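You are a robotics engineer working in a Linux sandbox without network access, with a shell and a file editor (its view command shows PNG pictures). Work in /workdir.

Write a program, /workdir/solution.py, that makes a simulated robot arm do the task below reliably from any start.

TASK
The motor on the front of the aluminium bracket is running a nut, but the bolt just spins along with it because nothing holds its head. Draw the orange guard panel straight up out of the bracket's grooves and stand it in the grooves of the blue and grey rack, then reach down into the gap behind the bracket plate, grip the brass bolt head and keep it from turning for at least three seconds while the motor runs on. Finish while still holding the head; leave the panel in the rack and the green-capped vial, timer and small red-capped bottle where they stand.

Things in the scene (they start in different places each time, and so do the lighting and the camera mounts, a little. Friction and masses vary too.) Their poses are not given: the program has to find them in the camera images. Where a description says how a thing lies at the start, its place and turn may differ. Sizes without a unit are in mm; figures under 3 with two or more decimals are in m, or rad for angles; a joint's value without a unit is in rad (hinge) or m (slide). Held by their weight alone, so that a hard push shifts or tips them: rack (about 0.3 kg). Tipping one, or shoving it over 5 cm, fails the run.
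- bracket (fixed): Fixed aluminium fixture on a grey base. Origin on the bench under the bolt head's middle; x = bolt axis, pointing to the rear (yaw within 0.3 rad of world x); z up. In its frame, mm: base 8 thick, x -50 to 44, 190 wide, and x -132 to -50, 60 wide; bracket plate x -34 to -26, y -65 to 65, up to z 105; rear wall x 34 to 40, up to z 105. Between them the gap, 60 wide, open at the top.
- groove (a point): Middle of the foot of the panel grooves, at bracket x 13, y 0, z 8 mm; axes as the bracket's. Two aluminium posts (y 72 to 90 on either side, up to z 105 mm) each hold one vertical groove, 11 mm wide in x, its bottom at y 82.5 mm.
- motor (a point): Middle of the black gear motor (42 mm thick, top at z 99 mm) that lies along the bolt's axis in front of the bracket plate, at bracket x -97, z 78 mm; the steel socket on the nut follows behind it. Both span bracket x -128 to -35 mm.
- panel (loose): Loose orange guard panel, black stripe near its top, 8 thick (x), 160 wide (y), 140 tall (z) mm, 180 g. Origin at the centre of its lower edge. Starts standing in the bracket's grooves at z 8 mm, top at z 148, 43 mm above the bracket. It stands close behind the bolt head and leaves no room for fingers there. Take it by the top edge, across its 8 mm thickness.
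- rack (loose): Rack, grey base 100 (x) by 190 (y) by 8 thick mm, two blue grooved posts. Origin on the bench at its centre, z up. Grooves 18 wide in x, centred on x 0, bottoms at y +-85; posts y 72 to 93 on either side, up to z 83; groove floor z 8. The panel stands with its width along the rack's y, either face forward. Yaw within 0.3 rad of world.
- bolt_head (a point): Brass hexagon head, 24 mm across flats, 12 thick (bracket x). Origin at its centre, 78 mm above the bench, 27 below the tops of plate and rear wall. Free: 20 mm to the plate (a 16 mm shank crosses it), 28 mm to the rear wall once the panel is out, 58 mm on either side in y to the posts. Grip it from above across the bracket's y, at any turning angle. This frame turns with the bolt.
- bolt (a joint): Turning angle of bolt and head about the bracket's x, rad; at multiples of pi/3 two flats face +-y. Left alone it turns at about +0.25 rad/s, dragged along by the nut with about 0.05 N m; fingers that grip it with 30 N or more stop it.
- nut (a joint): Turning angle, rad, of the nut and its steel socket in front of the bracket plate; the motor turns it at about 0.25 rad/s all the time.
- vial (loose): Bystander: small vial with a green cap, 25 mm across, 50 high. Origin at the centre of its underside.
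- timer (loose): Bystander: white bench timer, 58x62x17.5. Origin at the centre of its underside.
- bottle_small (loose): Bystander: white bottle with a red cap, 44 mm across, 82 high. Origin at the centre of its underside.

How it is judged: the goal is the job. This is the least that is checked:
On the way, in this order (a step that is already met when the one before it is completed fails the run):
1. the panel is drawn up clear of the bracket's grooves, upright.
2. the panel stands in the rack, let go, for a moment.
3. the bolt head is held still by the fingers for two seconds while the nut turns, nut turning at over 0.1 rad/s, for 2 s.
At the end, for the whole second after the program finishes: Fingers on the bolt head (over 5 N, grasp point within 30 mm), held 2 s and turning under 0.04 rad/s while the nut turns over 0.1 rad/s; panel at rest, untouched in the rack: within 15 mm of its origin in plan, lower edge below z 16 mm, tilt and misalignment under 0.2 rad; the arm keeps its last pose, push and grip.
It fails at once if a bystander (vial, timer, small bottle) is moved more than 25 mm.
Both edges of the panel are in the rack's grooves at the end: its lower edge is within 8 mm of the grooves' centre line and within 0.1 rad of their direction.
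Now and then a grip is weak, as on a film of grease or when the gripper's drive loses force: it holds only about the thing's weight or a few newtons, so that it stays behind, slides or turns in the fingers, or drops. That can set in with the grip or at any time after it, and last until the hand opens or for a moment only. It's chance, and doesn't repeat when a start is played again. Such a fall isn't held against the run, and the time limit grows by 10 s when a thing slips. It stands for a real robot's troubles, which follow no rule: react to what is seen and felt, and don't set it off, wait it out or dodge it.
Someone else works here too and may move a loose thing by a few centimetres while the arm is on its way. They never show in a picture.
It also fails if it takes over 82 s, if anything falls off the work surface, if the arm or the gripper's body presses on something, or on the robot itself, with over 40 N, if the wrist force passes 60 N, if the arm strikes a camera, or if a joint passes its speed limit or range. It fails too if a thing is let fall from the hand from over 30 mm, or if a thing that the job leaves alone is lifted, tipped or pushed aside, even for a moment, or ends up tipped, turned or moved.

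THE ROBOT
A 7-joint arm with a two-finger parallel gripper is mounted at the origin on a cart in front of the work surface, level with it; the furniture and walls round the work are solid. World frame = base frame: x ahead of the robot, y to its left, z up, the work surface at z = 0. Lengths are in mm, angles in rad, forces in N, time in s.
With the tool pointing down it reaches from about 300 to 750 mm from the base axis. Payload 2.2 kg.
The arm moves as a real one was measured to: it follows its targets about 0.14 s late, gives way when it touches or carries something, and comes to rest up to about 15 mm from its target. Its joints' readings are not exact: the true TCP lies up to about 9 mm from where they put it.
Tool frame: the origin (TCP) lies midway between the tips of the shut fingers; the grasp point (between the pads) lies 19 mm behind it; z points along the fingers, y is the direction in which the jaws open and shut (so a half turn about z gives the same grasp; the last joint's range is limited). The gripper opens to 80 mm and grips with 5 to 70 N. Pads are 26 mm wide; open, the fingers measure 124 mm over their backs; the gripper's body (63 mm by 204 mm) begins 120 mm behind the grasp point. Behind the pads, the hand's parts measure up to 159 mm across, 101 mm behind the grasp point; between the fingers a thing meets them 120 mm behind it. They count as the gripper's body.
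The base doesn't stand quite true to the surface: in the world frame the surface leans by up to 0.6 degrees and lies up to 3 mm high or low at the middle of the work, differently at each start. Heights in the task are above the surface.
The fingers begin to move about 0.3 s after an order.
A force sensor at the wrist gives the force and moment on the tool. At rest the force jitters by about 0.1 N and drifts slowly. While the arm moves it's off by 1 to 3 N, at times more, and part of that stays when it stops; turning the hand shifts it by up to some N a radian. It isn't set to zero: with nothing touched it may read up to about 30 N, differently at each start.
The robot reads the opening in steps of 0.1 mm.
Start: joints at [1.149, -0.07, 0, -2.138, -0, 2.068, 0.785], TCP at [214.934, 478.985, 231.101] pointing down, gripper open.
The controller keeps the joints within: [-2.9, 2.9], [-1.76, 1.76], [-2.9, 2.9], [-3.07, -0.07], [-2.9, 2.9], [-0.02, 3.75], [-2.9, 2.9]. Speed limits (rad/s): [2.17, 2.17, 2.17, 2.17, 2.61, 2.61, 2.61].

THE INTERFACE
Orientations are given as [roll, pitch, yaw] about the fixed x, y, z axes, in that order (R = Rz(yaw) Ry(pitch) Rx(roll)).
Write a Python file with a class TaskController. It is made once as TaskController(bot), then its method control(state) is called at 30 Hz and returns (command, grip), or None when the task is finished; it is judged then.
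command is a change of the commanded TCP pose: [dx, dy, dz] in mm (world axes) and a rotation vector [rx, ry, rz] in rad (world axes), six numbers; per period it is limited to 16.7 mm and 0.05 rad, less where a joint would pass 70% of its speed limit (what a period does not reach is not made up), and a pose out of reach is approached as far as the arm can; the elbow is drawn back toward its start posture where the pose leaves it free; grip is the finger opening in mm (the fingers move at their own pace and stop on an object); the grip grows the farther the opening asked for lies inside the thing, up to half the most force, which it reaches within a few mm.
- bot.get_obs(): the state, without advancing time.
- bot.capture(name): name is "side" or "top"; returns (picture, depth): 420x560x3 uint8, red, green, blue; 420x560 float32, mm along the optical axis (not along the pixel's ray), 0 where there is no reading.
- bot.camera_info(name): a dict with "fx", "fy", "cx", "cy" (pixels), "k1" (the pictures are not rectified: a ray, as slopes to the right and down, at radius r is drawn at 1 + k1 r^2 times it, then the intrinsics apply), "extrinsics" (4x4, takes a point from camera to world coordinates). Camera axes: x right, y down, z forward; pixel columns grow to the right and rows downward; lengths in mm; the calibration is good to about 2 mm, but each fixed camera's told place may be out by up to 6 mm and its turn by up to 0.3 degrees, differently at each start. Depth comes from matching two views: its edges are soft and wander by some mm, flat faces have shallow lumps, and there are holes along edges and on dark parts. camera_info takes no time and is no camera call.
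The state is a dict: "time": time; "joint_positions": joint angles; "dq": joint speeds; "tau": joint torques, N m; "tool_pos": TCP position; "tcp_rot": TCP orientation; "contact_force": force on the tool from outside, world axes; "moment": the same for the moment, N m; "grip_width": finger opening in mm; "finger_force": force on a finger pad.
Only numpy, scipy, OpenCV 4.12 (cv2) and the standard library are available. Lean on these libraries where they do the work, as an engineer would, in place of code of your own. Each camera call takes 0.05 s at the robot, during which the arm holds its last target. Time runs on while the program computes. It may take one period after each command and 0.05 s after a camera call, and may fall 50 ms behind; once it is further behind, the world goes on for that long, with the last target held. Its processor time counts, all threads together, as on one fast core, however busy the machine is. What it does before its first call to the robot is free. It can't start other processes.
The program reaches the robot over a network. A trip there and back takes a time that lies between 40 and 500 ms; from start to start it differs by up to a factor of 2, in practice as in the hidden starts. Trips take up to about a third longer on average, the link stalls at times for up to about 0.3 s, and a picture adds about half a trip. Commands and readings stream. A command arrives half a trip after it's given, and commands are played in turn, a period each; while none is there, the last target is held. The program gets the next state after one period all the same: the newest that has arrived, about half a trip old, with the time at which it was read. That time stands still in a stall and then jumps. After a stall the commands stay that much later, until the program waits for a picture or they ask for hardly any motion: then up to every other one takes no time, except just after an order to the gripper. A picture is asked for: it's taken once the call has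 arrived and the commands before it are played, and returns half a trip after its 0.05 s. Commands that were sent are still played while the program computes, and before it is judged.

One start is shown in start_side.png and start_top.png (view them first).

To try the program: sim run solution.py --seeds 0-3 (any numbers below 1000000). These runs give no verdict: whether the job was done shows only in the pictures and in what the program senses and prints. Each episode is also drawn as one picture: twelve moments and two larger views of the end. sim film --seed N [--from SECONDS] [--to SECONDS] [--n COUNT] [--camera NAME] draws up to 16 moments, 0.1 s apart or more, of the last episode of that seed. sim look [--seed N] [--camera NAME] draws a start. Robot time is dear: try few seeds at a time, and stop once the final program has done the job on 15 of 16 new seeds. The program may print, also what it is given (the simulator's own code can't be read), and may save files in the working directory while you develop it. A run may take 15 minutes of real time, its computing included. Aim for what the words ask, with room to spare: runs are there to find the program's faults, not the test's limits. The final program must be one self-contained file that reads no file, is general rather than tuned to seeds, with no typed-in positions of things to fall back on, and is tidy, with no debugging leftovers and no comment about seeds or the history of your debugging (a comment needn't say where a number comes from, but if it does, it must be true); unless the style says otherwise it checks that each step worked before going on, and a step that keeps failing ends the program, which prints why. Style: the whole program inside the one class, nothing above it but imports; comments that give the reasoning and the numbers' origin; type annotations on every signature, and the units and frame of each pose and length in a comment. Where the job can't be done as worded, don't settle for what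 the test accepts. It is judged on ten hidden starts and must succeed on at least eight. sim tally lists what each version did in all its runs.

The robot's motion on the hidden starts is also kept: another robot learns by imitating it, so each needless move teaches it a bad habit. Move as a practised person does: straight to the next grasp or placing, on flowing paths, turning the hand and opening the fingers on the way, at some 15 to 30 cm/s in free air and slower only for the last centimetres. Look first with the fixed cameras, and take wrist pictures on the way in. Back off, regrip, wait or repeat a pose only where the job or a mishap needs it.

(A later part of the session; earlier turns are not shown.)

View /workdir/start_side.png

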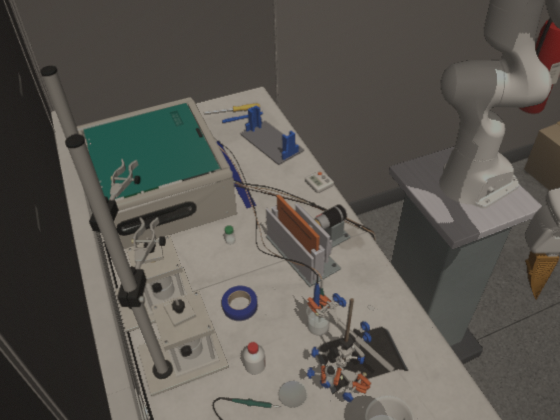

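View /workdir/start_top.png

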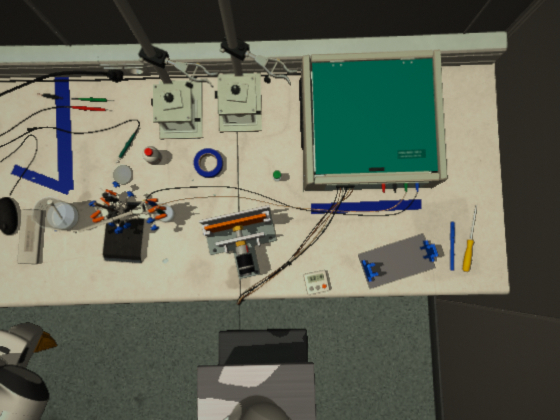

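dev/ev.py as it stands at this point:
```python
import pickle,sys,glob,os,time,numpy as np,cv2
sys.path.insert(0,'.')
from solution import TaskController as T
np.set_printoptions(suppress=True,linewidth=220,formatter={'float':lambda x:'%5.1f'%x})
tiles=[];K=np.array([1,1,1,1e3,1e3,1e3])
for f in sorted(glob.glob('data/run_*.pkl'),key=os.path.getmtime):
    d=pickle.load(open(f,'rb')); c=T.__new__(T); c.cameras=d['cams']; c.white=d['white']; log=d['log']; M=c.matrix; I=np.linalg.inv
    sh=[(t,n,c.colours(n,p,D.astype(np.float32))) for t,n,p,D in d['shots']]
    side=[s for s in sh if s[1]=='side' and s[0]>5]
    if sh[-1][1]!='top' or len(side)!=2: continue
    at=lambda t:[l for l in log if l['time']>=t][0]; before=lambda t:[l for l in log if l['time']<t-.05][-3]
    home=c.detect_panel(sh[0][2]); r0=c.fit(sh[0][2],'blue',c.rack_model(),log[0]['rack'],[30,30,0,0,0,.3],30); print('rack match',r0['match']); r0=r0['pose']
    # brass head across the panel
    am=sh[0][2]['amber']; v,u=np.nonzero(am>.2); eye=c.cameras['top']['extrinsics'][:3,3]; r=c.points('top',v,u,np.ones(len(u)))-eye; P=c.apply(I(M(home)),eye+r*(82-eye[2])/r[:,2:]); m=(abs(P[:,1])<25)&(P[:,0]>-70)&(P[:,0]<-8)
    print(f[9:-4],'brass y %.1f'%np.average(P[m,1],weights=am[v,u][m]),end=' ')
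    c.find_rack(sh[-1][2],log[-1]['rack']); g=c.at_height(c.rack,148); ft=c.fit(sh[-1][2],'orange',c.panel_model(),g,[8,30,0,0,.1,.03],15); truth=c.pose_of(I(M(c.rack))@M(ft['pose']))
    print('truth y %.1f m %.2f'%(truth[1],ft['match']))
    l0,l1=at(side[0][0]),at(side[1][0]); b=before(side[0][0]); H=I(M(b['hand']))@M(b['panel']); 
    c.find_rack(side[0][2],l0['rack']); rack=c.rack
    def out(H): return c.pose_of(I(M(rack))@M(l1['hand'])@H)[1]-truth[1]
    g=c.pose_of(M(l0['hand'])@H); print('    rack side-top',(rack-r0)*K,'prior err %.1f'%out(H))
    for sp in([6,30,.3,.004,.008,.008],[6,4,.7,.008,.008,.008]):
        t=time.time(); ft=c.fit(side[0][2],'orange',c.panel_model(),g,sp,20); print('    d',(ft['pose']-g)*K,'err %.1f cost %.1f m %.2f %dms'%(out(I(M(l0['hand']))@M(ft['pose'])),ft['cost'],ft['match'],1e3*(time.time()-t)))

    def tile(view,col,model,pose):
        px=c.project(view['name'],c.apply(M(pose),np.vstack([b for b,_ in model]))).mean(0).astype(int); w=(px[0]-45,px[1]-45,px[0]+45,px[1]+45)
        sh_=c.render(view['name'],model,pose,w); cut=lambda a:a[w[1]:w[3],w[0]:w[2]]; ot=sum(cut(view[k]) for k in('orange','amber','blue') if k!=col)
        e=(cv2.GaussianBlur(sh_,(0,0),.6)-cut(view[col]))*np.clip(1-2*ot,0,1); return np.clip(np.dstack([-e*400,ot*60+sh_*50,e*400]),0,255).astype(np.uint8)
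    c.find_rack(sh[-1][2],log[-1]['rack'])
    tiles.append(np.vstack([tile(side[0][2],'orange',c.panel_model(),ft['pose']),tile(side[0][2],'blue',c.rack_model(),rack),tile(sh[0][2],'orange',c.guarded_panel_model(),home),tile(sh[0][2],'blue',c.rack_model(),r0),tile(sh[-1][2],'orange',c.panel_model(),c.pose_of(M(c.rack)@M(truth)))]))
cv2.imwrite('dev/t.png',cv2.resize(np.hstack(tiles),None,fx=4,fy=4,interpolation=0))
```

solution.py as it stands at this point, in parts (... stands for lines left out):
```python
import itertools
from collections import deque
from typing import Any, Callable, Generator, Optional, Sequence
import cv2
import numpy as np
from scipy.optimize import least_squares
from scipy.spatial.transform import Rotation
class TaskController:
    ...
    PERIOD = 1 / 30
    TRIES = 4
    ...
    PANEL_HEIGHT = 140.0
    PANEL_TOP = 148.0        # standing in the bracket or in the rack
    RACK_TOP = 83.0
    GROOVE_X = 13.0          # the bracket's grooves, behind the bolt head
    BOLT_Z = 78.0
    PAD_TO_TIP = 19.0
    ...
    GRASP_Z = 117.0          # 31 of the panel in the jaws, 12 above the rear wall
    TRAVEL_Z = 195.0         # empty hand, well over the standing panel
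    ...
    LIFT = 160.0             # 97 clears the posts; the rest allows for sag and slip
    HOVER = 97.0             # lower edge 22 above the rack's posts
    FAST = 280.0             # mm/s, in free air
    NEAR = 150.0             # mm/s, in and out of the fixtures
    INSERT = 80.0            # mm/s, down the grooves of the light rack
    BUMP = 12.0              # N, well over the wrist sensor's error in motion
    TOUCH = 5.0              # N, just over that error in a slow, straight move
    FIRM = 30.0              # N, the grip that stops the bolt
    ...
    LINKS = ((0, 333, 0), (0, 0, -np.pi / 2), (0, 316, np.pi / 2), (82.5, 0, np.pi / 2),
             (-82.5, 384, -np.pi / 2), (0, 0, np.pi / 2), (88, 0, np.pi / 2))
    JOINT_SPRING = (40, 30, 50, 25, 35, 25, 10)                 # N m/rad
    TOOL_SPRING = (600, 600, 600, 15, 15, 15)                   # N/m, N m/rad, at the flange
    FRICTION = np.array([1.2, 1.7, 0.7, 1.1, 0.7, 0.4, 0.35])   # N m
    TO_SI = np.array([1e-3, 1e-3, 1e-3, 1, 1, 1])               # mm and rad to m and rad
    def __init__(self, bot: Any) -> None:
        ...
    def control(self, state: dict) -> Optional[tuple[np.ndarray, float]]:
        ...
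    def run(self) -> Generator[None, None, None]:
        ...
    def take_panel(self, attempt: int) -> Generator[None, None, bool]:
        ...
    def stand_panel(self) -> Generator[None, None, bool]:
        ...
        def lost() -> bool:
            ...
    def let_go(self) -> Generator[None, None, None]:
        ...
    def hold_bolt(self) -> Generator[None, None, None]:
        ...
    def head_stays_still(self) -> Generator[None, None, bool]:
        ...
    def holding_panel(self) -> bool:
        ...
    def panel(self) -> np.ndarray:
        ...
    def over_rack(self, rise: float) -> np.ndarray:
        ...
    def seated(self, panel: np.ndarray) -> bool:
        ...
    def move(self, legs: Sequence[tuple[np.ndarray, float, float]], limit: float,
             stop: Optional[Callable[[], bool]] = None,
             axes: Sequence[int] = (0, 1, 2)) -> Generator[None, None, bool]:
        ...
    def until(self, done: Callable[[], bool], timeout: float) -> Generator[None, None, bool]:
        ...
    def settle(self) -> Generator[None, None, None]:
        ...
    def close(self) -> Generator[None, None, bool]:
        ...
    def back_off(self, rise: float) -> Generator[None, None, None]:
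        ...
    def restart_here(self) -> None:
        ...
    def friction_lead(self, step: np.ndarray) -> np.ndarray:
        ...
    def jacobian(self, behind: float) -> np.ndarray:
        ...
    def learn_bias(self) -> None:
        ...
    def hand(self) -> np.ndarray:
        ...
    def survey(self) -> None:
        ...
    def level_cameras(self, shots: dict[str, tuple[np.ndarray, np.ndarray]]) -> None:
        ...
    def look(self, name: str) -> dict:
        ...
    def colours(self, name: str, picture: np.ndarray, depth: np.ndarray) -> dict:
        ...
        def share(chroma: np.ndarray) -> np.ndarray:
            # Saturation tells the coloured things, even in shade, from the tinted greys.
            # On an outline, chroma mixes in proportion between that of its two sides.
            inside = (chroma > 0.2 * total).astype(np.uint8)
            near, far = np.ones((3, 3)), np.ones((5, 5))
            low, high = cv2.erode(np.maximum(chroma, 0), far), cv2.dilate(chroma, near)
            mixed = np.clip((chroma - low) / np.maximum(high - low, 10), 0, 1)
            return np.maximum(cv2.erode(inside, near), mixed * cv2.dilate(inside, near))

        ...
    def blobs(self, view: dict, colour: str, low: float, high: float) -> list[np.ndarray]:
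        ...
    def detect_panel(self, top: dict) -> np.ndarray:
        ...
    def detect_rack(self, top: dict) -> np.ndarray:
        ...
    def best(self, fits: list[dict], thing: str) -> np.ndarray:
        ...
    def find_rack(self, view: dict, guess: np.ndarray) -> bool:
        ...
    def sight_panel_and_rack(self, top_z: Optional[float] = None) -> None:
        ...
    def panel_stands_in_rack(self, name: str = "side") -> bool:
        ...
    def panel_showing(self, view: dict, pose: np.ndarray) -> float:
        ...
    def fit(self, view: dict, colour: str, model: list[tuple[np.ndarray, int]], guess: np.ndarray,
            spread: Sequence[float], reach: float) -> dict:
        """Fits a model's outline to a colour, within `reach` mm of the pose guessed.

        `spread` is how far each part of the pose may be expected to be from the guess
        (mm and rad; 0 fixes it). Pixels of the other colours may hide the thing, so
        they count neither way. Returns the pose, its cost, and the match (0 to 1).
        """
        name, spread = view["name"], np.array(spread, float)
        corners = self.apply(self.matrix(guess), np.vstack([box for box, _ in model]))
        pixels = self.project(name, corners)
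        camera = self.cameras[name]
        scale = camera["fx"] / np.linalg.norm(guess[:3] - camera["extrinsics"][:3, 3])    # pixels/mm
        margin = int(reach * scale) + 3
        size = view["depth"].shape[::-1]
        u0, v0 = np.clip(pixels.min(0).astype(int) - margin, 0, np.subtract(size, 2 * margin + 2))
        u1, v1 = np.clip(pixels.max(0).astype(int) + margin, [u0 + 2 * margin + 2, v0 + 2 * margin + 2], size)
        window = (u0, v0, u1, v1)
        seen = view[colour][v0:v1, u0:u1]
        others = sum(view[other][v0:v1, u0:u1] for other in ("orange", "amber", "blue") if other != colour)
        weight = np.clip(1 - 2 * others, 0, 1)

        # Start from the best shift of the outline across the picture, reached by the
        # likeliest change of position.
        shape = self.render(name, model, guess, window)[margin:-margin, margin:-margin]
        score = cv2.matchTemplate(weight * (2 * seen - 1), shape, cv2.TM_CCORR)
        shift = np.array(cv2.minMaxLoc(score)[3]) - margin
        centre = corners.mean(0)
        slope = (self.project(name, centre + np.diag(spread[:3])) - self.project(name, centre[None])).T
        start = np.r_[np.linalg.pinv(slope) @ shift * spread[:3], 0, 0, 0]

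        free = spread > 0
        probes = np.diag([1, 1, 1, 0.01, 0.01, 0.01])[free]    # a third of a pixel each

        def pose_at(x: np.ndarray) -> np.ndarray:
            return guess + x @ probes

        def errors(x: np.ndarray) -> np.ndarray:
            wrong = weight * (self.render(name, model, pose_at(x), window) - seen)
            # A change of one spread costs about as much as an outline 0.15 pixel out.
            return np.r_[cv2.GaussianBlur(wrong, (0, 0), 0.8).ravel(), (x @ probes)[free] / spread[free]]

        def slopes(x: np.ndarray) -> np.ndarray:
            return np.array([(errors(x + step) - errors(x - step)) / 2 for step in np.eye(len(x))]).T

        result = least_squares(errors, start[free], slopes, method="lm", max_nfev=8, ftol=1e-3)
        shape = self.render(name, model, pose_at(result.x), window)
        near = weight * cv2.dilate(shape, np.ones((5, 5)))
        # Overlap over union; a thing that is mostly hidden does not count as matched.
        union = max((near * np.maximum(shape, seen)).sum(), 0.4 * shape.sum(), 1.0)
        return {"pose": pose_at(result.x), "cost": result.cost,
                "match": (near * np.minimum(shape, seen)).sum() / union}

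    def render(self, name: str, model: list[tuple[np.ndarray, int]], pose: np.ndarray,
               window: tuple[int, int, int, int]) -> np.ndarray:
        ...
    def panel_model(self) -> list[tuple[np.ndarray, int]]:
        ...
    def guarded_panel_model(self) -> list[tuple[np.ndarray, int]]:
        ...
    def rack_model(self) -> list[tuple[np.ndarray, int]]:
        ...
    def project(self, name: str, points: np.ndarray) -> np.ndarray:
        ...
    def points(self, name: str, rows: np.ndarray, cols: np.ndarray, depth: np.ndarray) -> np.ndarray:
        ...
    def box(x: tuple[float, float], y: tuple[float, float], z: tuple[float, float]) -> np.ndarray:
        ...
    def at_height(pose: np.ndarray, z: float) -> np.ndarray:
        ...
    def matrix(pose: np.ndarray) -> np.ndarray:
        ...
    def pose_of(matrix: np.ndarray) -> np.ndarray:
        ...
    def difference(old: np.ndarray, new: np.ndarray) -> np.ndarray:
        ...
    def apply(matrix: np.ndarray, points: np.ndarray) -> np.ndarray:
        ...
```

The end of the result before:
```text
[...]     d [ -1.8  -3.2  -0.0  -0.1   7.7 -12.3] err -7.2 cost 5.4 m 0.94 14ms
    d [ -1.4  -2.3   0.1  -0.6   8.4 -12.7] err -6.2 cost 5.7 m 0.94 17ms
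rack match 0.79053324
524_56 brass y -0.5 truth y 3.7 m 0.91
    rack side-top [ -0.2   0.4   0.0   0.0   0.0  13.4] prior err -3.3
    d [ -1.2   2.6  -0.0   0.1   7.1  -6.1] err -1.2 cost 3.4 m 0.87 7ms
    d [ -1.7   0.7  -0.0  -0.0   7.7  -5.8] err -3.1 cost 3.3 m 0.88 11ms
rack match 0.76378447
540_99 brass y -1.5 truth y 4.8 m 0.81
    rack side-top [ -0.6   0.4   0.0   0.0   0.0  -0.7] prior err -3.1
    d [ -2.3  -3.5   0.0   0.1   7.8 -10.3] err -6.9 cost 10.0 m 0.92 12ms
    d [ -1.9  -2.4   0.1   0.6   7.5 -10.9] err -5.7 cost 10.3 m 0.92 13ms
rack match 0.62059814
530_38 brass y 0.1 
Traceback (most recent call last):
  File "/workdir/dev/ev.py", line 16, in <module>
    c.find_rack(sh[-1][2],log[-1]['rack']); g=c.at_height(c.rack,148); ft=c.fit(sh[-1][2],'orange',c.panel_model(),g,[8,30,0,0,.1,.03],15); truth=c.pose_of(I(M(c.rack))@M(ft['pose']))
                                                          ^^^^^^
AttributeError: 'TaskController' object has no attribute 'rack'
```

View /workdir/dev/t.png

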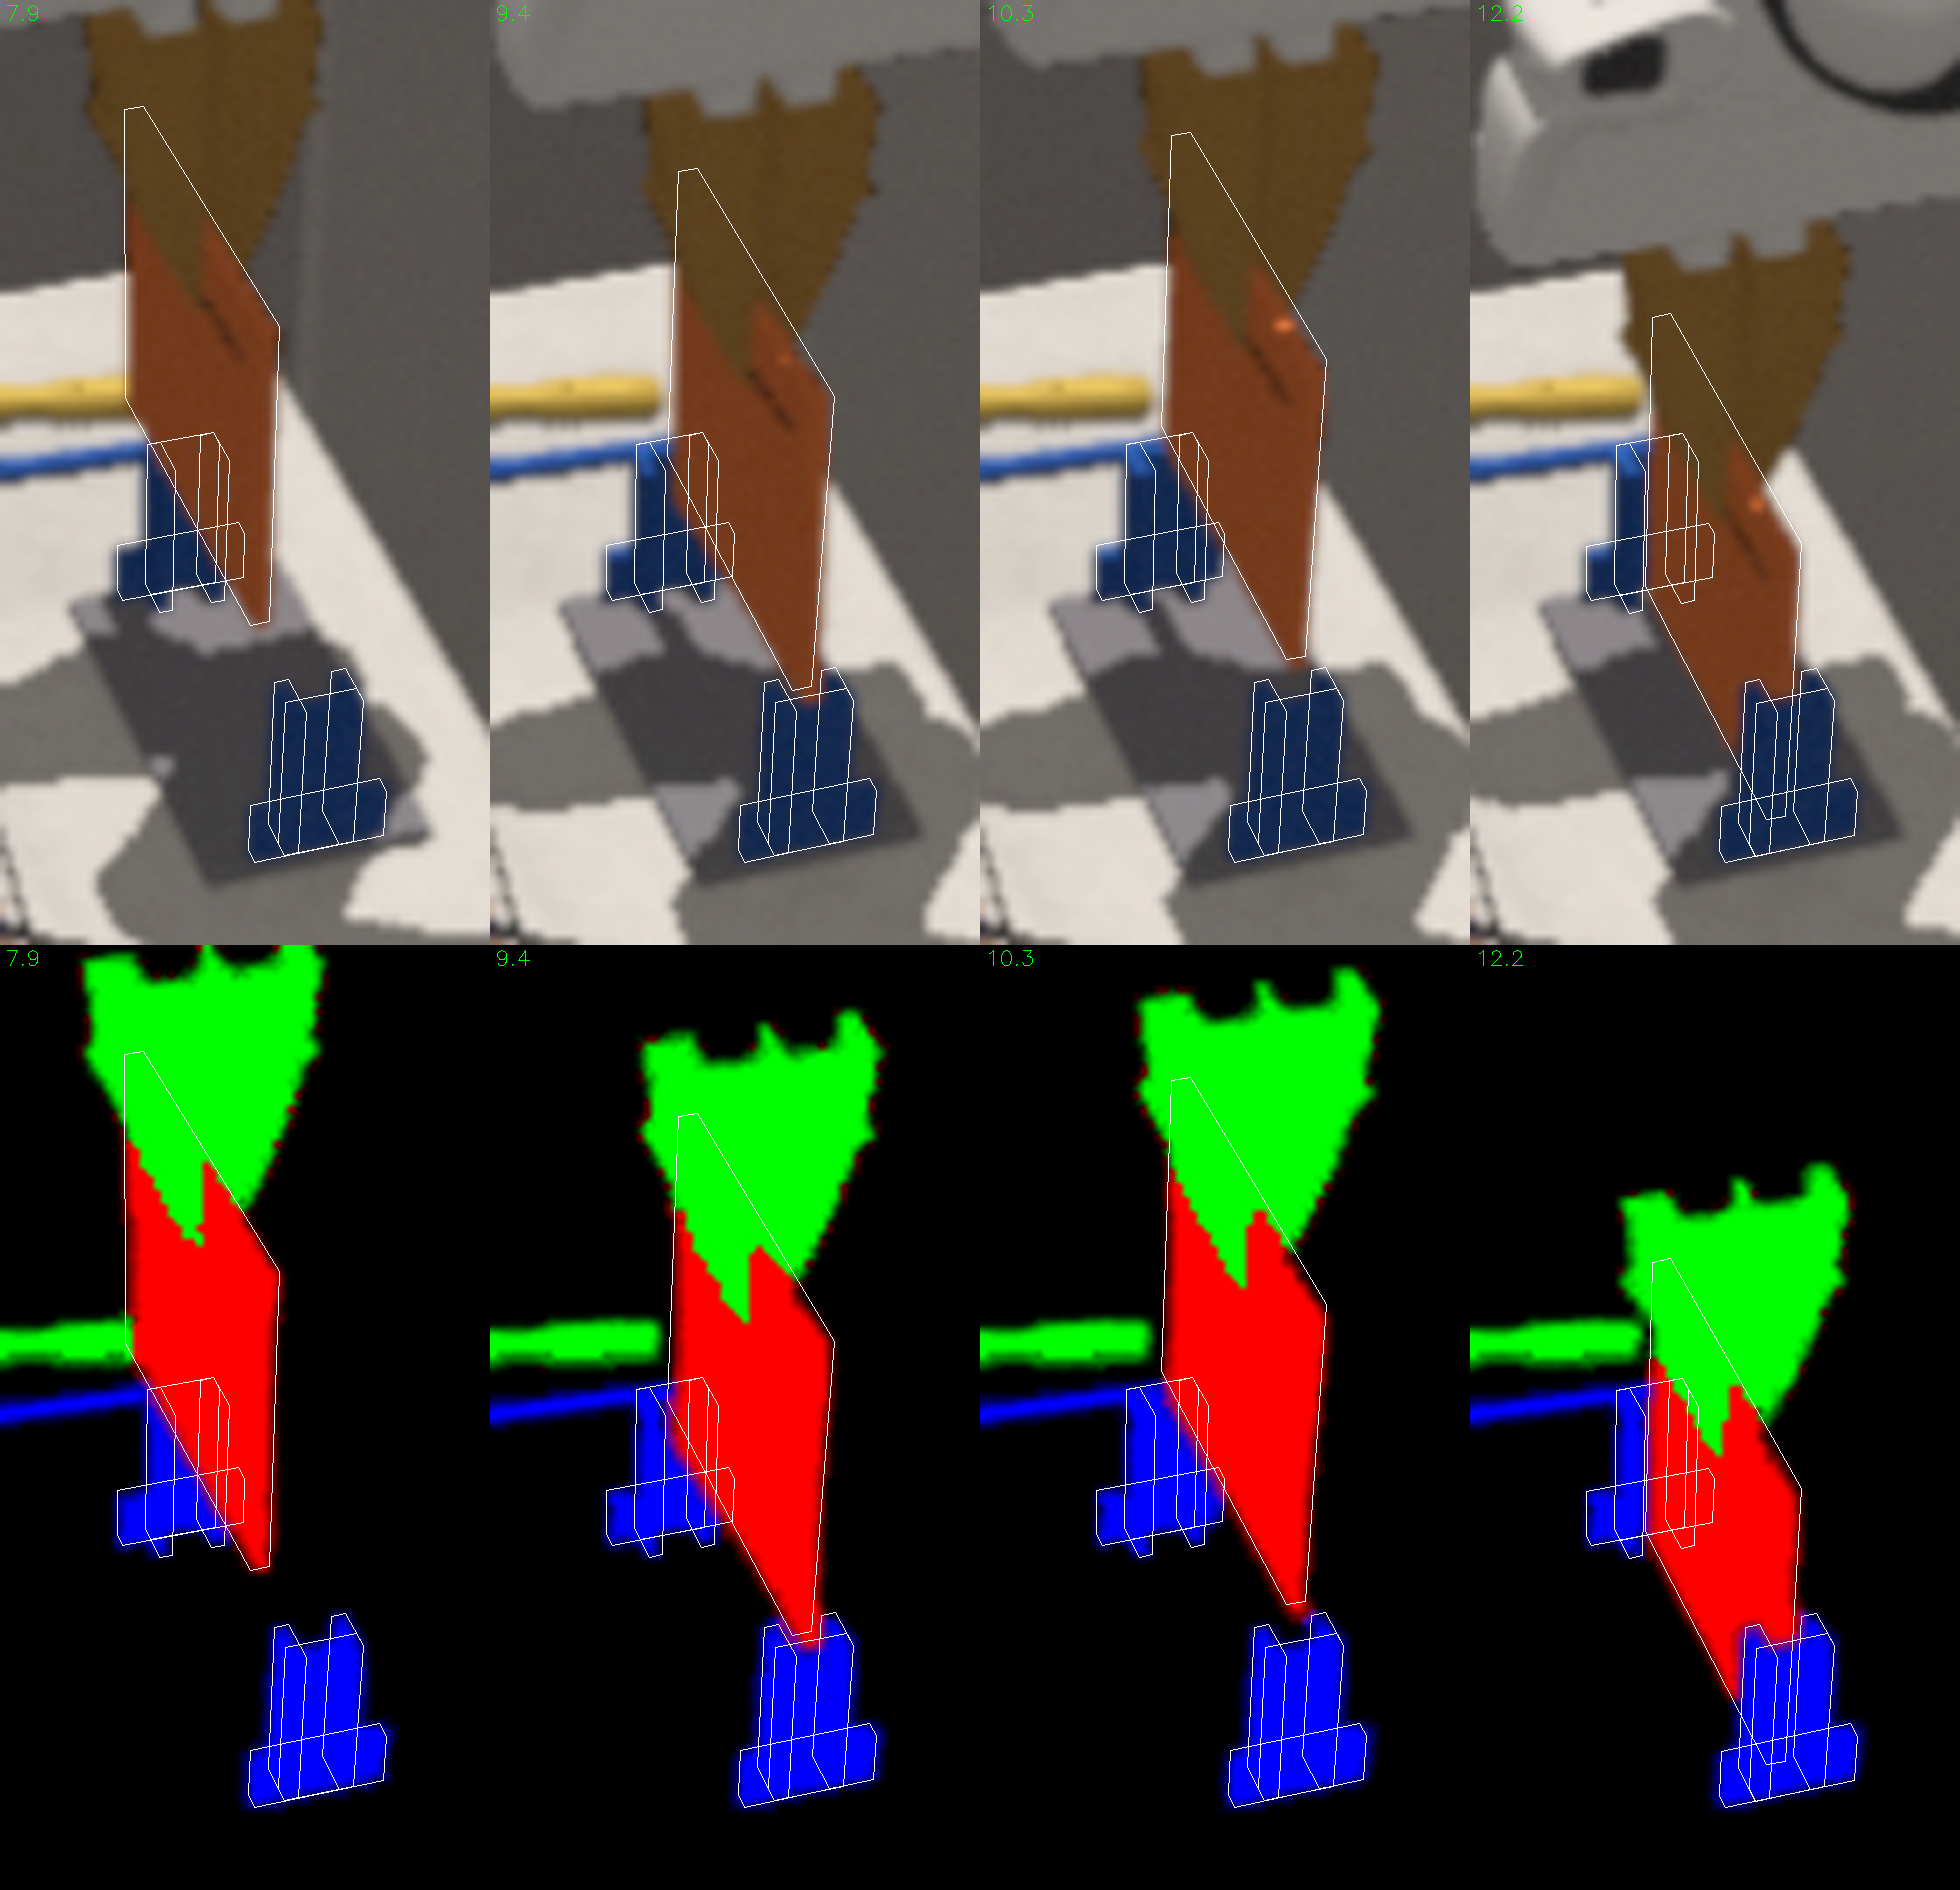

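```bash
cd /workdir; sed -i "s/log=d\['log'\]; M=/log=d['log']; c.rack=log[-1]['rack']; M=/" dev/ev.py; python3 dev/ev.py | tail -5
```

View /workdir/dev/t.png

```text
rack match 0.62059814
530_38 brass y 0.1 truth y 4.9 m 0.80
    rack side-top [ -0.3  -0.3   0.0   0.0   0.0  -7.9] prior err -0.2
    d [  3.7  -4.6  -0.0  -0.1   1.2  -9.9] err -5.5 cost 4.5 m 0.95 15ms
    d [  3.9  -3.8  -0.0  -1.1   2.3  -9.8] err -4.8 cost 5.1 m 0.95 18ms
```

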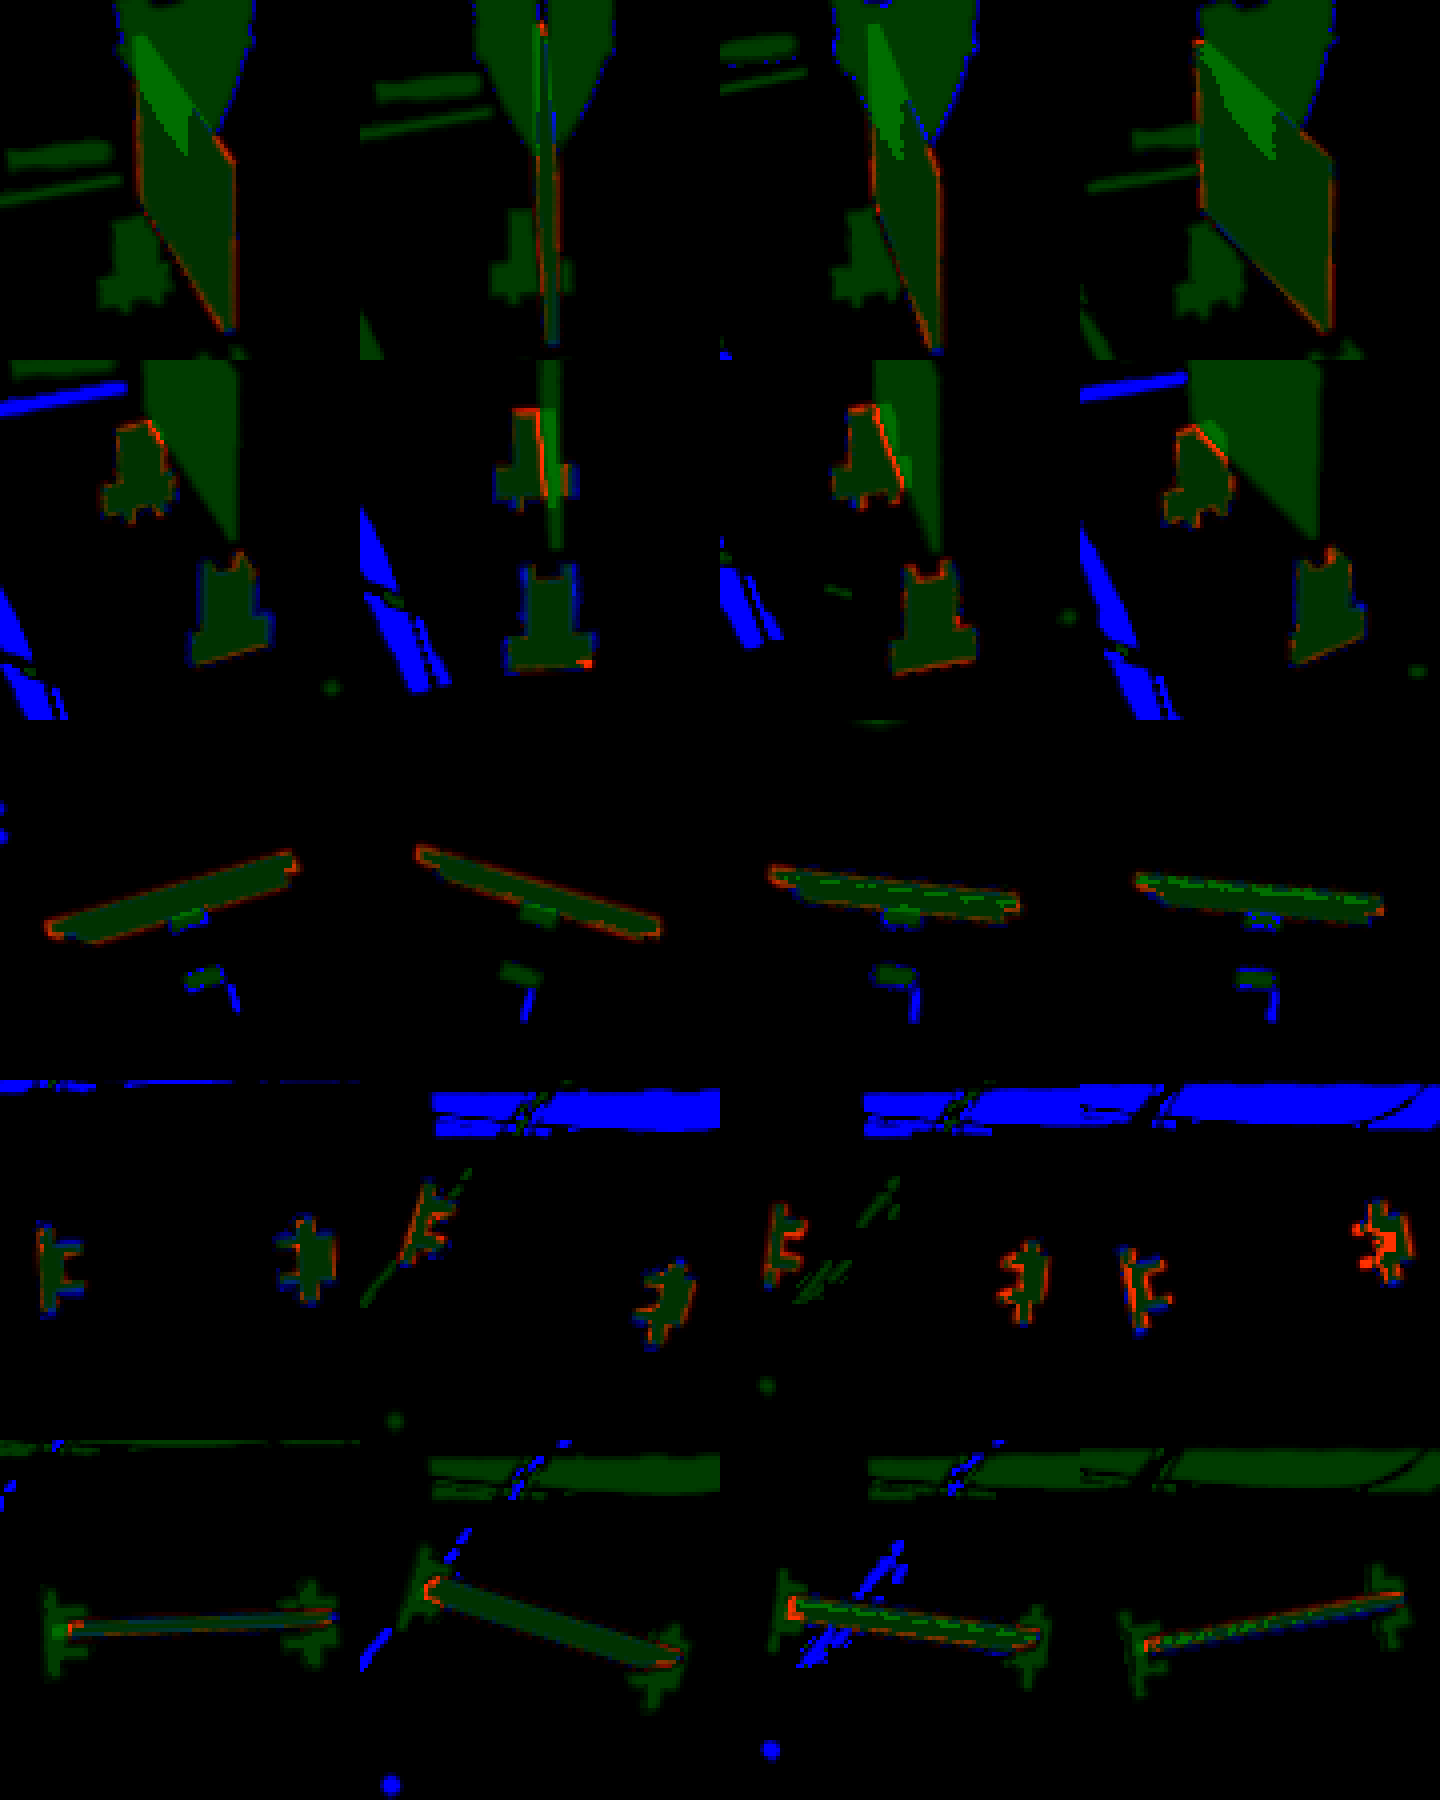

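```bash
cd /workdir; python3 - <<'E'
s=open('solution.py').read()
def rep(a,b):
    global s
    assert s.count(a)==1,a
    s=s.replace(a,b)
rep('''        weight = np.clip(1 - 2 * others, 0, 1)
''','''        weight = 1 - cv2.dilate(others, np.ones((3, 3))).clip(0, 1)
''')
rep('''            wrong = weight * (self.render(name, model, pose_at(x), window) - seen)
''','''            shape = self.render(name, model, pose_at(x), window)
            wrong = cv2.GaussianBlur(weight * (cv2.GaussianBlur(shape, (0, 0), 0.7) - seen), (0, 0), 0.6)
            # An outline seen evenly too thin or too fat says nothing about the pose.
            soft = cv2.GaussianBlur(shape, (0, 0), 0.9)
            rim = weight * soft * (1 - soft)
            self.g = (rim * wrong).sum() / ((rim * rim).sum() + 1e-3)
            wrong -= rim * self.g
''')
rep("cv2.GaussianBlur(wrong, (0, 0), 0.8).ravel()","wrong.ravel()")
rep("chroma > 0.2 * total","chroma > 0.16 * total")
open('solution.py','w').write(s)
s=open('dev/ev.py').read()
s=s.replace("ft=c.fit(sh[-1][2],'orange'","ft=c.fit(dict(sh[-1][2],blue=sh[-1][2]['blue']*0,amber=sh[-1][2]['blue']*0,orange=sh[-1][2]['orange']+sh[-1][2]['amber']),'orange'").replace("print('    d',","print('    g %.2f d'%c.g,").replace("print('truth y %.1f m %.2f'%(truth[1],ft['match']))","print('truth y %.1f m %.2f g %.2f'%(truth[1],ft['match'],c.g),truth*K)")
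s=s.replace("if sh[-1][1]!='top' or len(side)!=2: continue","if sh[-1][1]!='top' or len(side)<2 or '537' in f: continue\n    side=side[-2:]")
open('dev/ev.py','w').write(s)
E
python3 dev/ev.py
```

```text
rack match 0.81879574
511_114 brass y -0.5 truth y -0.3 m 0.72 g 1.26 [  2.6  -0.3 148.0  -0.0  15.6   0.4]
    rack side-top [ -0.1  -0.3   0.0   0.0   0.0  -0.6] prior err 3.3
    g 0.80 d [ -0.8   0.4  -0.0   0.1   3.2  -2.4] err 3.8 cost 1.0 m 0.91 15ms
    g 0.80 d [ -0.8   0.5  -0.0   0.2   3.3  -2.3] err 3.8 cost 1.1 m 0.91 12ms
rack match 0.8099612
524_56 brass y -0.3 truth y 1.8 m 0.83 g 1.15 [ -0.6   1.8 148.0   0.0   7.2   6.6]
    rack side-top [ -0.5   0.3   0.0   0.0   0.0  10.3] prior err -1.2
    g 0.19 d [ -0.9   3.6   0.0   0.0   3.4  -1.6] err 2.0 cost 1.1 m 0.87 11ms
    g 0.08 d [ -1.7   1.0  -0.1   0.4   4.1  -1.9] err -0.7 cost 1.1 m 0.88 12ms
rack match 0.8421626
502_110 brass y -0.7 truth y -1.7 m 0.81 g 1.21 [  3.4  -1.7 148.0   0.0  12.5  14.5]
    rack side-top [ 16.3  -9.7   0.0   0.0   0.0  15.1] prior err 0.4
    g -0.08 d [  3.0   3.0  -0.0   0.1   0.0   0.8] err 3.9 cost 0.5 m 0.92 15ms
    g -0.17 d [  2.4   1.1  -0.0   0.3   0.2   0.6] err 2.0 cost 0.6 m 0.92 10ms
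rack match 0.769987
540_99 brass y -1.1 truth y 2.2 m 0.79 g 0.74 [ -0.7   2.2 148.0   0.0   9.6   0.9]
    rack side-top [ -0.3   0.4   0.0   0.0   0.0   2.9] prior err -0.6
    g 0.75 d [ -0.8   1.5   0.0   0.2   3.5  -2.9] err 0.8 cost 3.5 m 0.89 10ms
    g 0.65 d [ -1.0   0.9   0.0   1.0   3.7  -3.0] err 0.1 cost 3.5 m 0.89 10ms
rack match 0.7312623
530_38 brass y -0.2 truth y 0.0 m 0.73 g 1.01 [  2.3   0.0 148.0   0.0   8.4  -3.3]
    rack side-top [ -0.2  -1.0   0.0   0.0   0.0  -7.0] prior err 4.6
    g 0.47 d [  4.1  -2.8  -0.0   0.2  -0.3  -1.4] err 1.0 cost 1.0 m 0.95 14ms
    g 0.49 d [  4.2  -2.3   0.0   0.0  -0.4  -0.9] err 1.5 cost 1.1 m 0.95 11ms
rack match 0.813292
520_19 brass y -0.1 truth y -4.3 m 0.75 g 1.09 [  0.7  -4.3 148.0   0.0  13.7  -0.0]
    rack side-top [-13.2  21.1   0.0   0.0   0.0  -5.5] prior err 2.7
    g 0.55 d [  4.6   8.9  -0.0  -0.0  -0.0  -0.9] err 11.7 cost 1.3 m 0.93 13ms
    g 0.31 d [  3.6   5.4  -0.3   0.6   0.2  -2.6] err 8.1 cost 2.8 m 0.93 15ms
```

```bash
cd /workdir; cat > dev/rt.py <<'E'
import pickle,sys,numpy as np,cv2
np.set_printoptions(linewidth=220,suppress=True)
sys.path.insert(0,'.')
from solution import TaskController as T
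d=pickle.load(open('data/run_511_114.pkl','rb')); c=T.__new__(T); c.cameras=d['cams']; c.white=d['white']
pose=np.r_[430,-300,240,0,0,0.02]; m=c.panel_model(); q=c.project('side',c.apply(c.matrix(pose),m[0][0])).astype(np.float32); h=cv2.convexHull(q)
print(cv2.contourArea(h),c.render('side',m,pose,(200,20,380,200)).sum(),cv2.arcLength(h,True))
t,n,p,D=d['shots'][-1]; V=c.colours(n,p,D); r=d['log'][-1]['rack']; u,v=c.project(n,r[None,:3]+[0,0,148])[0].round().astype(int)
for du in(-15,0,15):
    x=p[v-5:v+6,u+du].astype(int); print(x.T, ((x*c.white[n])[:,0]-(x*c.white[n])[:,2]).round(),V['orange'][v-5:v+6,u+du].round(2),c.render(n,m,c.at_height(r,148),(0,0,560,420))[v-5:v+6,u+du].round(2),sep='\n')
cv2.imwrite('dev/t.png',cv2.resize(np.vstack([pickle.load(open('data/run_%s.pkl'%k,'rb'))['shots'][-1][2][225:295,290:440,::-1] for k in('511_114','530_38','520_19')]),None,fx=9,fy=9,interpolation=0))
E
python3 dev/rt.py
```

View /workdir/dev/t.png

```text
1152.4464685234707 1163.8588 167.13702988624573
[[105 105 114 168 209 214 146  76  56  50  50]
 [105 105 104  99 101 102  65  42  47  50  50]
 [ 95  95  92  53   7   0   0  19  40  46  47]]
[-13. -13.  -2.  93. 183. 196. 134.  48.   5.  -7.  -8.]
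[0.   0.   0.   0.5  1.   1.   1.   0.34 0.09 0.   0.  ]
[0.   0.   0.   0.02 1.   1.   1.   1.   0.25 0.   0.  ]
[[104 105 120 193 215 188 123  67  51  50  50]
 [106 103  87  96 100  80  50  45  50  51  51]
 [ 95  92  63  21   0   0   3  34  45  46  47]]
[-14. -10.  37. 152. 197. 172. 109.  22.  -5.  -7.  -8.]
[0.   0.   0.24 1.   1.   1.   0.62 0.2  0.   0.   0.  ]
[0.   0.   0.   0.62 1.   1.   1.   0.7  0.   0.   0.  ]
[[ 82  83 182 217 214 148  70  57  78  89  78]
 [ 83  63  86  98  96  62  43  52  78  89  78]
 [ 75  52  19   0   0   0  26  45  70  81  71]]
[-11.  16. 145. 198. 196. 135.  34.   0.  -9. -12. -10.]
[0.   0.11 0.73 1.   1.   1.   0.25 0.01 0.   0.   0.  ]
[0.   0.   0.13 1.   1.   1.   1.   0.13 0.   0.   0.  ]
```

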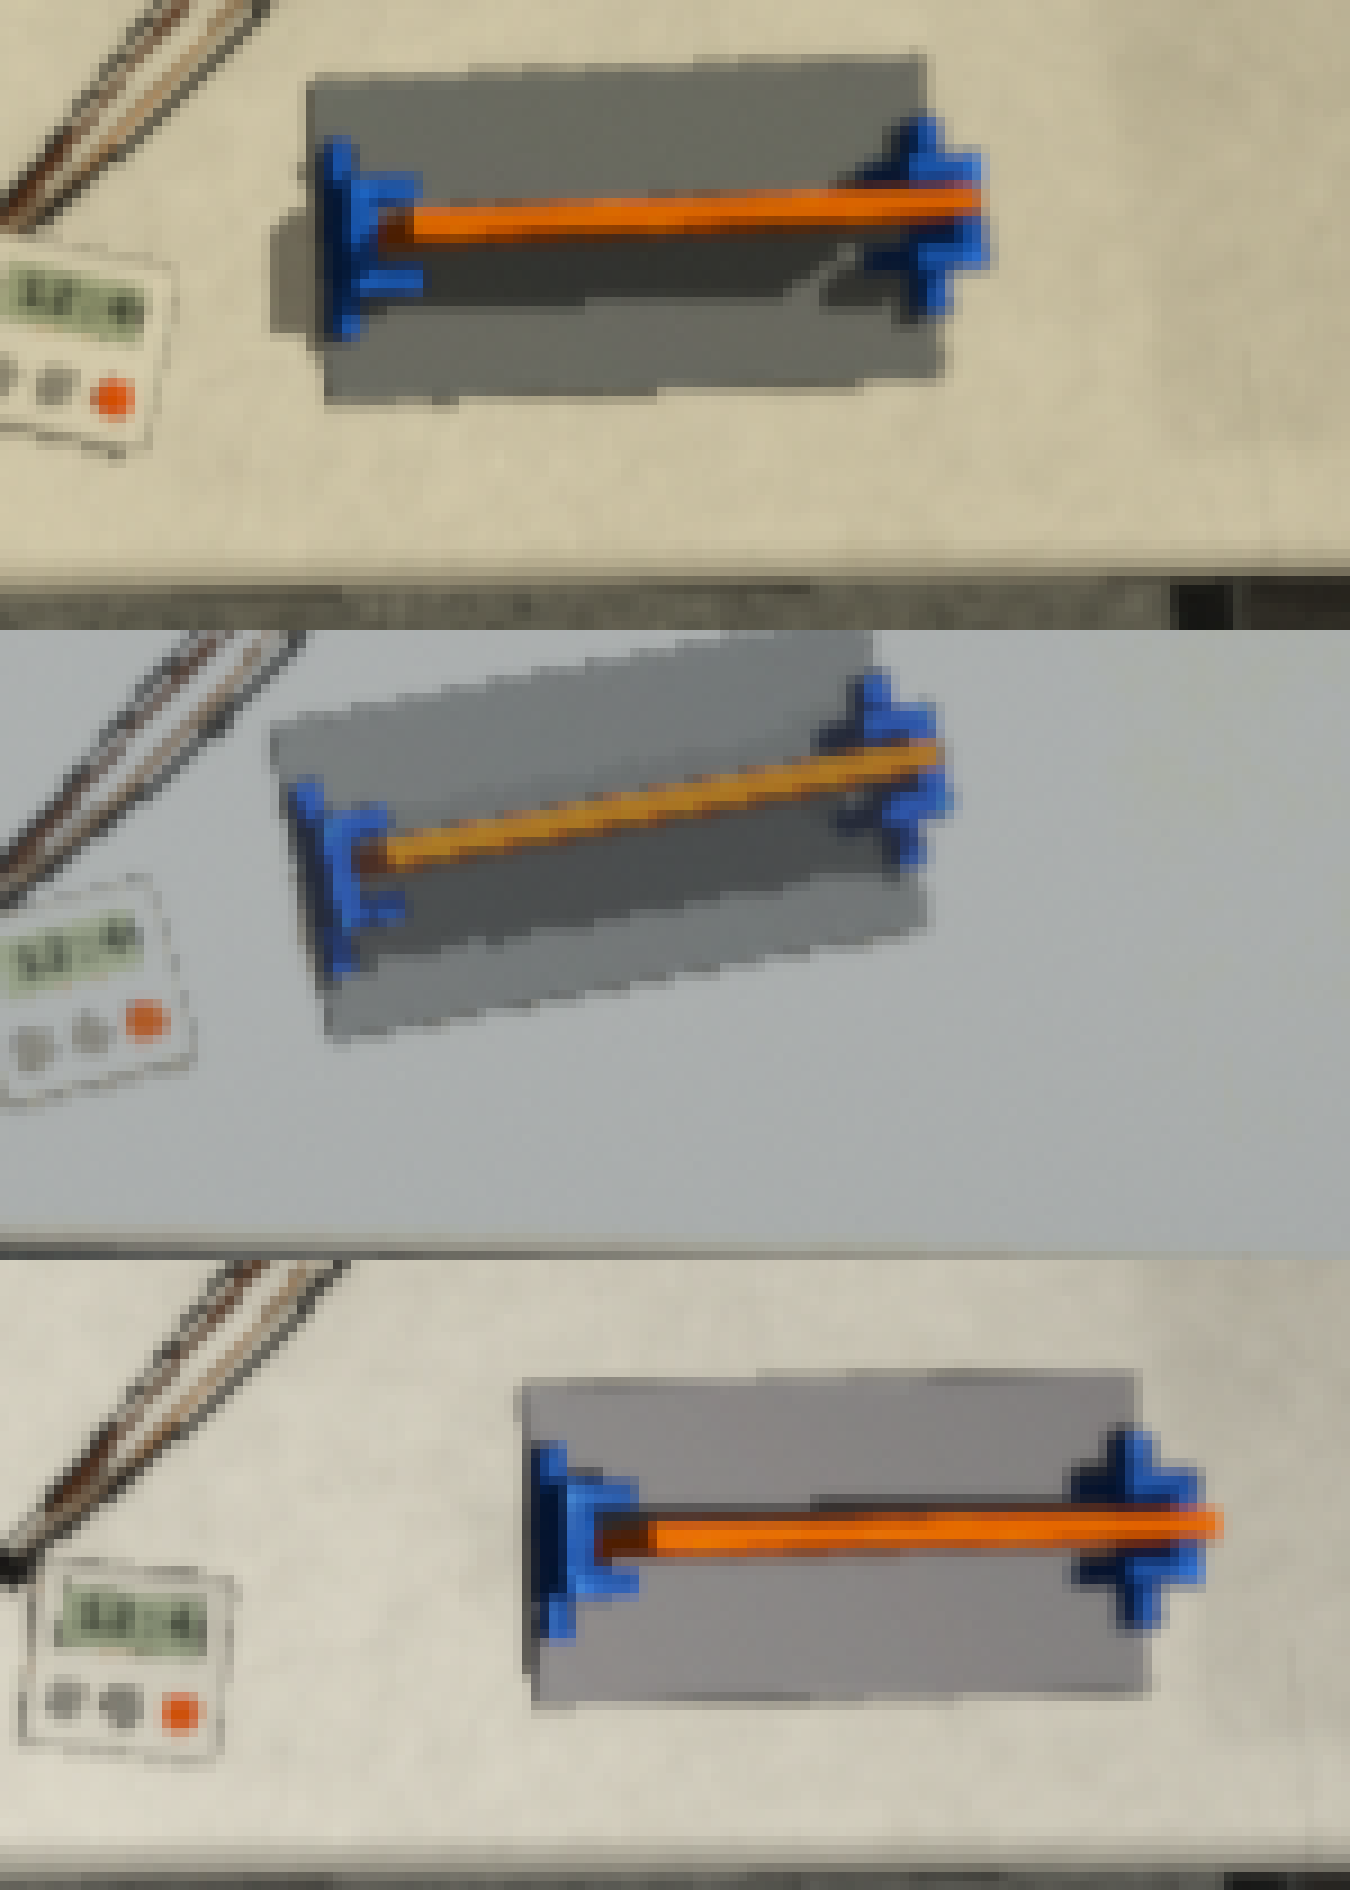

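```bash
cd /workdir; cat > dev/ev.py <<'E'
import pickle,sys,glob,os,time,numpy as np,cv2
from scipy.ndimage import map_coordinates, gaussian_filter1d
sys.path.insert(0,'.')
from solution import TaskController as T
np.set_printoptions(suppress=True,linewidth=220,formatter={'float':lambda x:'%5.1f'%x})
K=np.array([1,1,1,1e3,1e3,1e3]); E=[]
def edge(c,img,F,xs,z,y0,sgn):
    y=np.arange(y0-11,y0+11,.1); pr=0
    for x in xs:
        q=c.project('top',c.apply(F,np.c_[0*y+x,y,0*y+z])); pr=pr+map_coordinates(img,[q[:,1],q[:,0]],order=3)
    return y[np.argmax(sgn*np.gradient(gaussian_filter1d(pr,5)))]
for f in sorted(glob.glob('data/run_*.pkl'),key=os.path.getmtime):
    d=pickle.load(open(f,'rb')); c=T.__new__(T); c.cameras=d['cams']; c.white=d['white']; log=d['log']; c.rack=log[-1]['rack']; M=c.matrix; I=np.linalg.inv
    side=[(t,n,c.colours(n,p,D.astype(np.float32))) for t,n,p,D in d['shots'] if n=='side' and t>5]
    t,n,p,D=d['shots'][-1]
    if n!='top' or len(side)<2 or log[-1]['finger_force']<20: continue
    side=side[-2:]; top=c.colours(n,p,D); c.find_rack(top,c.rack); F=M(c.rack); p=p.astype(float)
    ft=c.fit(top,'orange',c.panel_model(),c.at_height(c.rack,148),[8,3,0,0,.003,.03],15); x=(I(F)@M(ft['pose']))[0,3]
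    ch=p[...,0]-p[...,2]; a,b=edge(c,ch,F,[x-1,x,x+1],148,-80,1),edge(c,ch,F,[x-1,x,x+1],148,80,-1)
    xs=np.r_[-46:-35,36:47]; ra,rb=edge(c,p.sum(2),F,xs,8,-95,-1),edge(c,p.sum(2),F,xs,8,95,1)
    truth=(a+b)/2
    at=lambda t:[l for l in log if l['time']>=t][0]; before=lambda t:[l for l in log if l['time']<t-.05][-3]
    l0,l1=at(side[0][0]),at(side[1][0]); bf=before(side[0][0]); H=I(M(bf['hand']))@M(bf['panel'])
    c.find_rack(side[0][2],l0['rack']); rack=c.rack
    def out(H): return c.pose_of(I(M(rack))@M(l1['hand'])@H)[1]-truth
    g=c.pose_of(M(l0['hand'])@H); e=[out(H)]
    for sp in([6,30,.3,.004,.008,.008],[6,4,.7,.008,.008,.008],[6,2.5,.5,.005,.008,.008]):
        ft=c.fit(side[0][2],'orange',c.panel_model(),g,sp,20); e.append(out(I(M(l0['hand']))@M(ft['pose'])))
    print(f[9:-4].ljust(8),'x %.1f truth y %.1f len %.1f base y %.1f len %.1f'%(x,truth,b-a,(ra+rb)/2,rb-ra),'err prior/free/4/2.5',np.array(e),'d',(ft['pose']-g)*K,'m %.2f c %.1f'%(ft['match'],ft['cost']),'retry'*(len([s for s in d['shots'] if s[1]=='side' and s[0]>5])>2)); E.append(e)
print(np.mean(E,0),np.std(E,0))
E
python3 dev/ev.py
```

```text
511_114  x 1.7 truth y 3.6 len 157.6 base y 0.6 len 190.8 err prior/free/4/2.5 [ -0.6  -0.1  -0.1  -0.2] d [ -0.9   0.3  -0.0   0.1   3.2  -2.5] m 0.91 c 1.1 
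524_56   x -1.1 truth y 2.7 len 160.0 base y 4.9 len 199.4 err prior/free/4/2.5 [ -2.0   1.1  -1.6  -1.6] d [ -1.7   1.0  -0.0   0.2   4.0  -2.1] m 0.88 c 1.2 
502_110  x 2.4 truth y 1.7 len 160.9 base y 0.5 len 193.1 err prior/free/4/2.5 [ -3.0   0.5  -1.4  -2.1] d [  2.2   0.5  -0.0   0.1   0.2   0.6] m 0.92 c 0.6 retry
540_99   x -1.5 truth y 2.6 len 159.2 base y 0.9 len 191.5 err prior/free/4/2.5 [ -1.0   0.4  -0.3  -1.1] d [ -1.1   0.1  -0.0   0.4   3.5  -2.9] m 0.90 c 3.5 
530_38   x 1.7 truth y 3.5 len 159.5 base y 1.7 len 191.9 err prior/free/4/2.5 [  1.1  -2.5  -2.1  -1.5] d [  4.4  -1.8   0.1  -0.1  -0.2  -0.5] m 0.95 c 1.3 
520_19   x -0.2 truth y -1.3 len 159.7 base y 1.2 len 191.1 err prior/free/4/2.5 [ -0.3   8.6   5.1   3.4] d [  3.2   3.7  -0.2   0.4   0.4  -3.6] m 0.93 c 3.8 retry
[ -1.0   1.3  -0.1  -0.5] [  1.3   3.5   2.4   1.9]
```

```bash
cd /workdir; cat > dev/mom.py <<'E'
import pickle,numpy as np
np.set_printoptions(suppress=True,linewidth=220,precision=2)
for k,t0,a,b in(('520_19',7.99,8.95,9.7),('502_110',7.9,8.55,9.0),('524_56',15.7,16.0,16.4),('530_38',14.3,14.6,15)):
    log=pickle.load(open('data/run_%s.pkl'%k,'rb'))['log']; z=[l for l in log if l['time']>=t0][0]; print(k)
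    for l in log[::2]:
        if a<l['time']<b: print('%.2f'%l['time'],l['contact_force']-z['contact_force'],l['moment']-z['moment'])
for k in('520_19','537_40','540_99','530_38'):
    log=pickle.load(open('data/run_%s.pkl'%k,'rb'))['log']; l=[l for l in log if l['g']==0][8]; print(k,(l['hand']-l['goal']-l['bias'])[:3])
    for i,l in enumerate(log):
        if l['time']>11 and l['hand'][2]<108<=log[i-1]['hand'][2]: print('   gap entry',(l['hand']-l['goal'])[:2])
E
python3 dev/mom.py
```

```text
520_19
8.97 [ 1.04 -0.09 -0.39] [ 0.01  0.06 -0.  ]
9.03 [0.68 0.27 4.04] [ 0.11  0.02 -0.02]
9.10 [ 0.16 -1.17  7.5 ] [0.2  0.29 0.05]
9.41 [-1.23 -1.14 11.55] [0.45 0.51 0.1 ]
9.47 [-1.27 -1.28 11.65] [0.46 0.52 0.09]
9.54 [-1.3  -0.79 11.37] [0.57 0.53 0.09]
9.61 [-1.35  1.13  7.49] [1.17 0.56 0.12]
9.68 [-0.47  0.21  6.83] [0.87 0.28 0.06]
502_110
8.58 [ 0.38 -0.2  -0.49] [-0.02  0.03 -0.  ]
8.65 [-3.81  0.78 23.3 ] [-0.06  1.12  0.03]
8.93 [-2.16  2.27 14.53] [ 0.6   1.12 -0.01]
8.99 [-2.23  2.34 14.67] [ 0.6   1.12 -0.01]
524_56
16.04 [-2.22 -3.97  1.48] [-1.04  0.66  0.03]
16.10 [-2.98 -3.7   2.15] [-1.06  0.86  0.03]
16.18 [-4.71 -4.68  6.38] [-1.46  1.31  0.03]
16.23 [-4.87 -2.62  6.99] [-0.66  1.36 -0.01]
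16.31 [-4.91 -0.71  7.03] [-0.04  1.34 -0.02]
16.38 [-4.75 -0.57  6.19] [-0.01  1.23 -0.03]
530_38
14.63 [-1.17 -3.5  -0.92] [-0.85  0.41 -0.  ]
14.70 [-1.79 -5.86 -0.33] [-1.59  0.68  0.02]
14.77 [-3.   -5.46  0.02] [-1.44  0.81  0.02]
14.83 [-2.32 -6.49 -0.17] [-1.85  0.65  0.01]
14.90 [-2.52 -5.27  0.9 ] [-1.57  0.68 -0.02]
14.97 [-2.71 -0.57  1.68] [-0.15  0.77 -0.04]
520_19 [  1.88  -2.42 -10.98]
   gap entry [-0.45 -0.07]
   gap entry [ 1.08 -3.06]
537_40 [  2.58  -2.09 -10.86]
540_99 [  2.78  -1.89 -11.2 ]
   gap entry [ 1.49 -2.71]
530_38 [  2.7   -2.42 -10.99]
   gap entry [ 1.1  -1.77]
```

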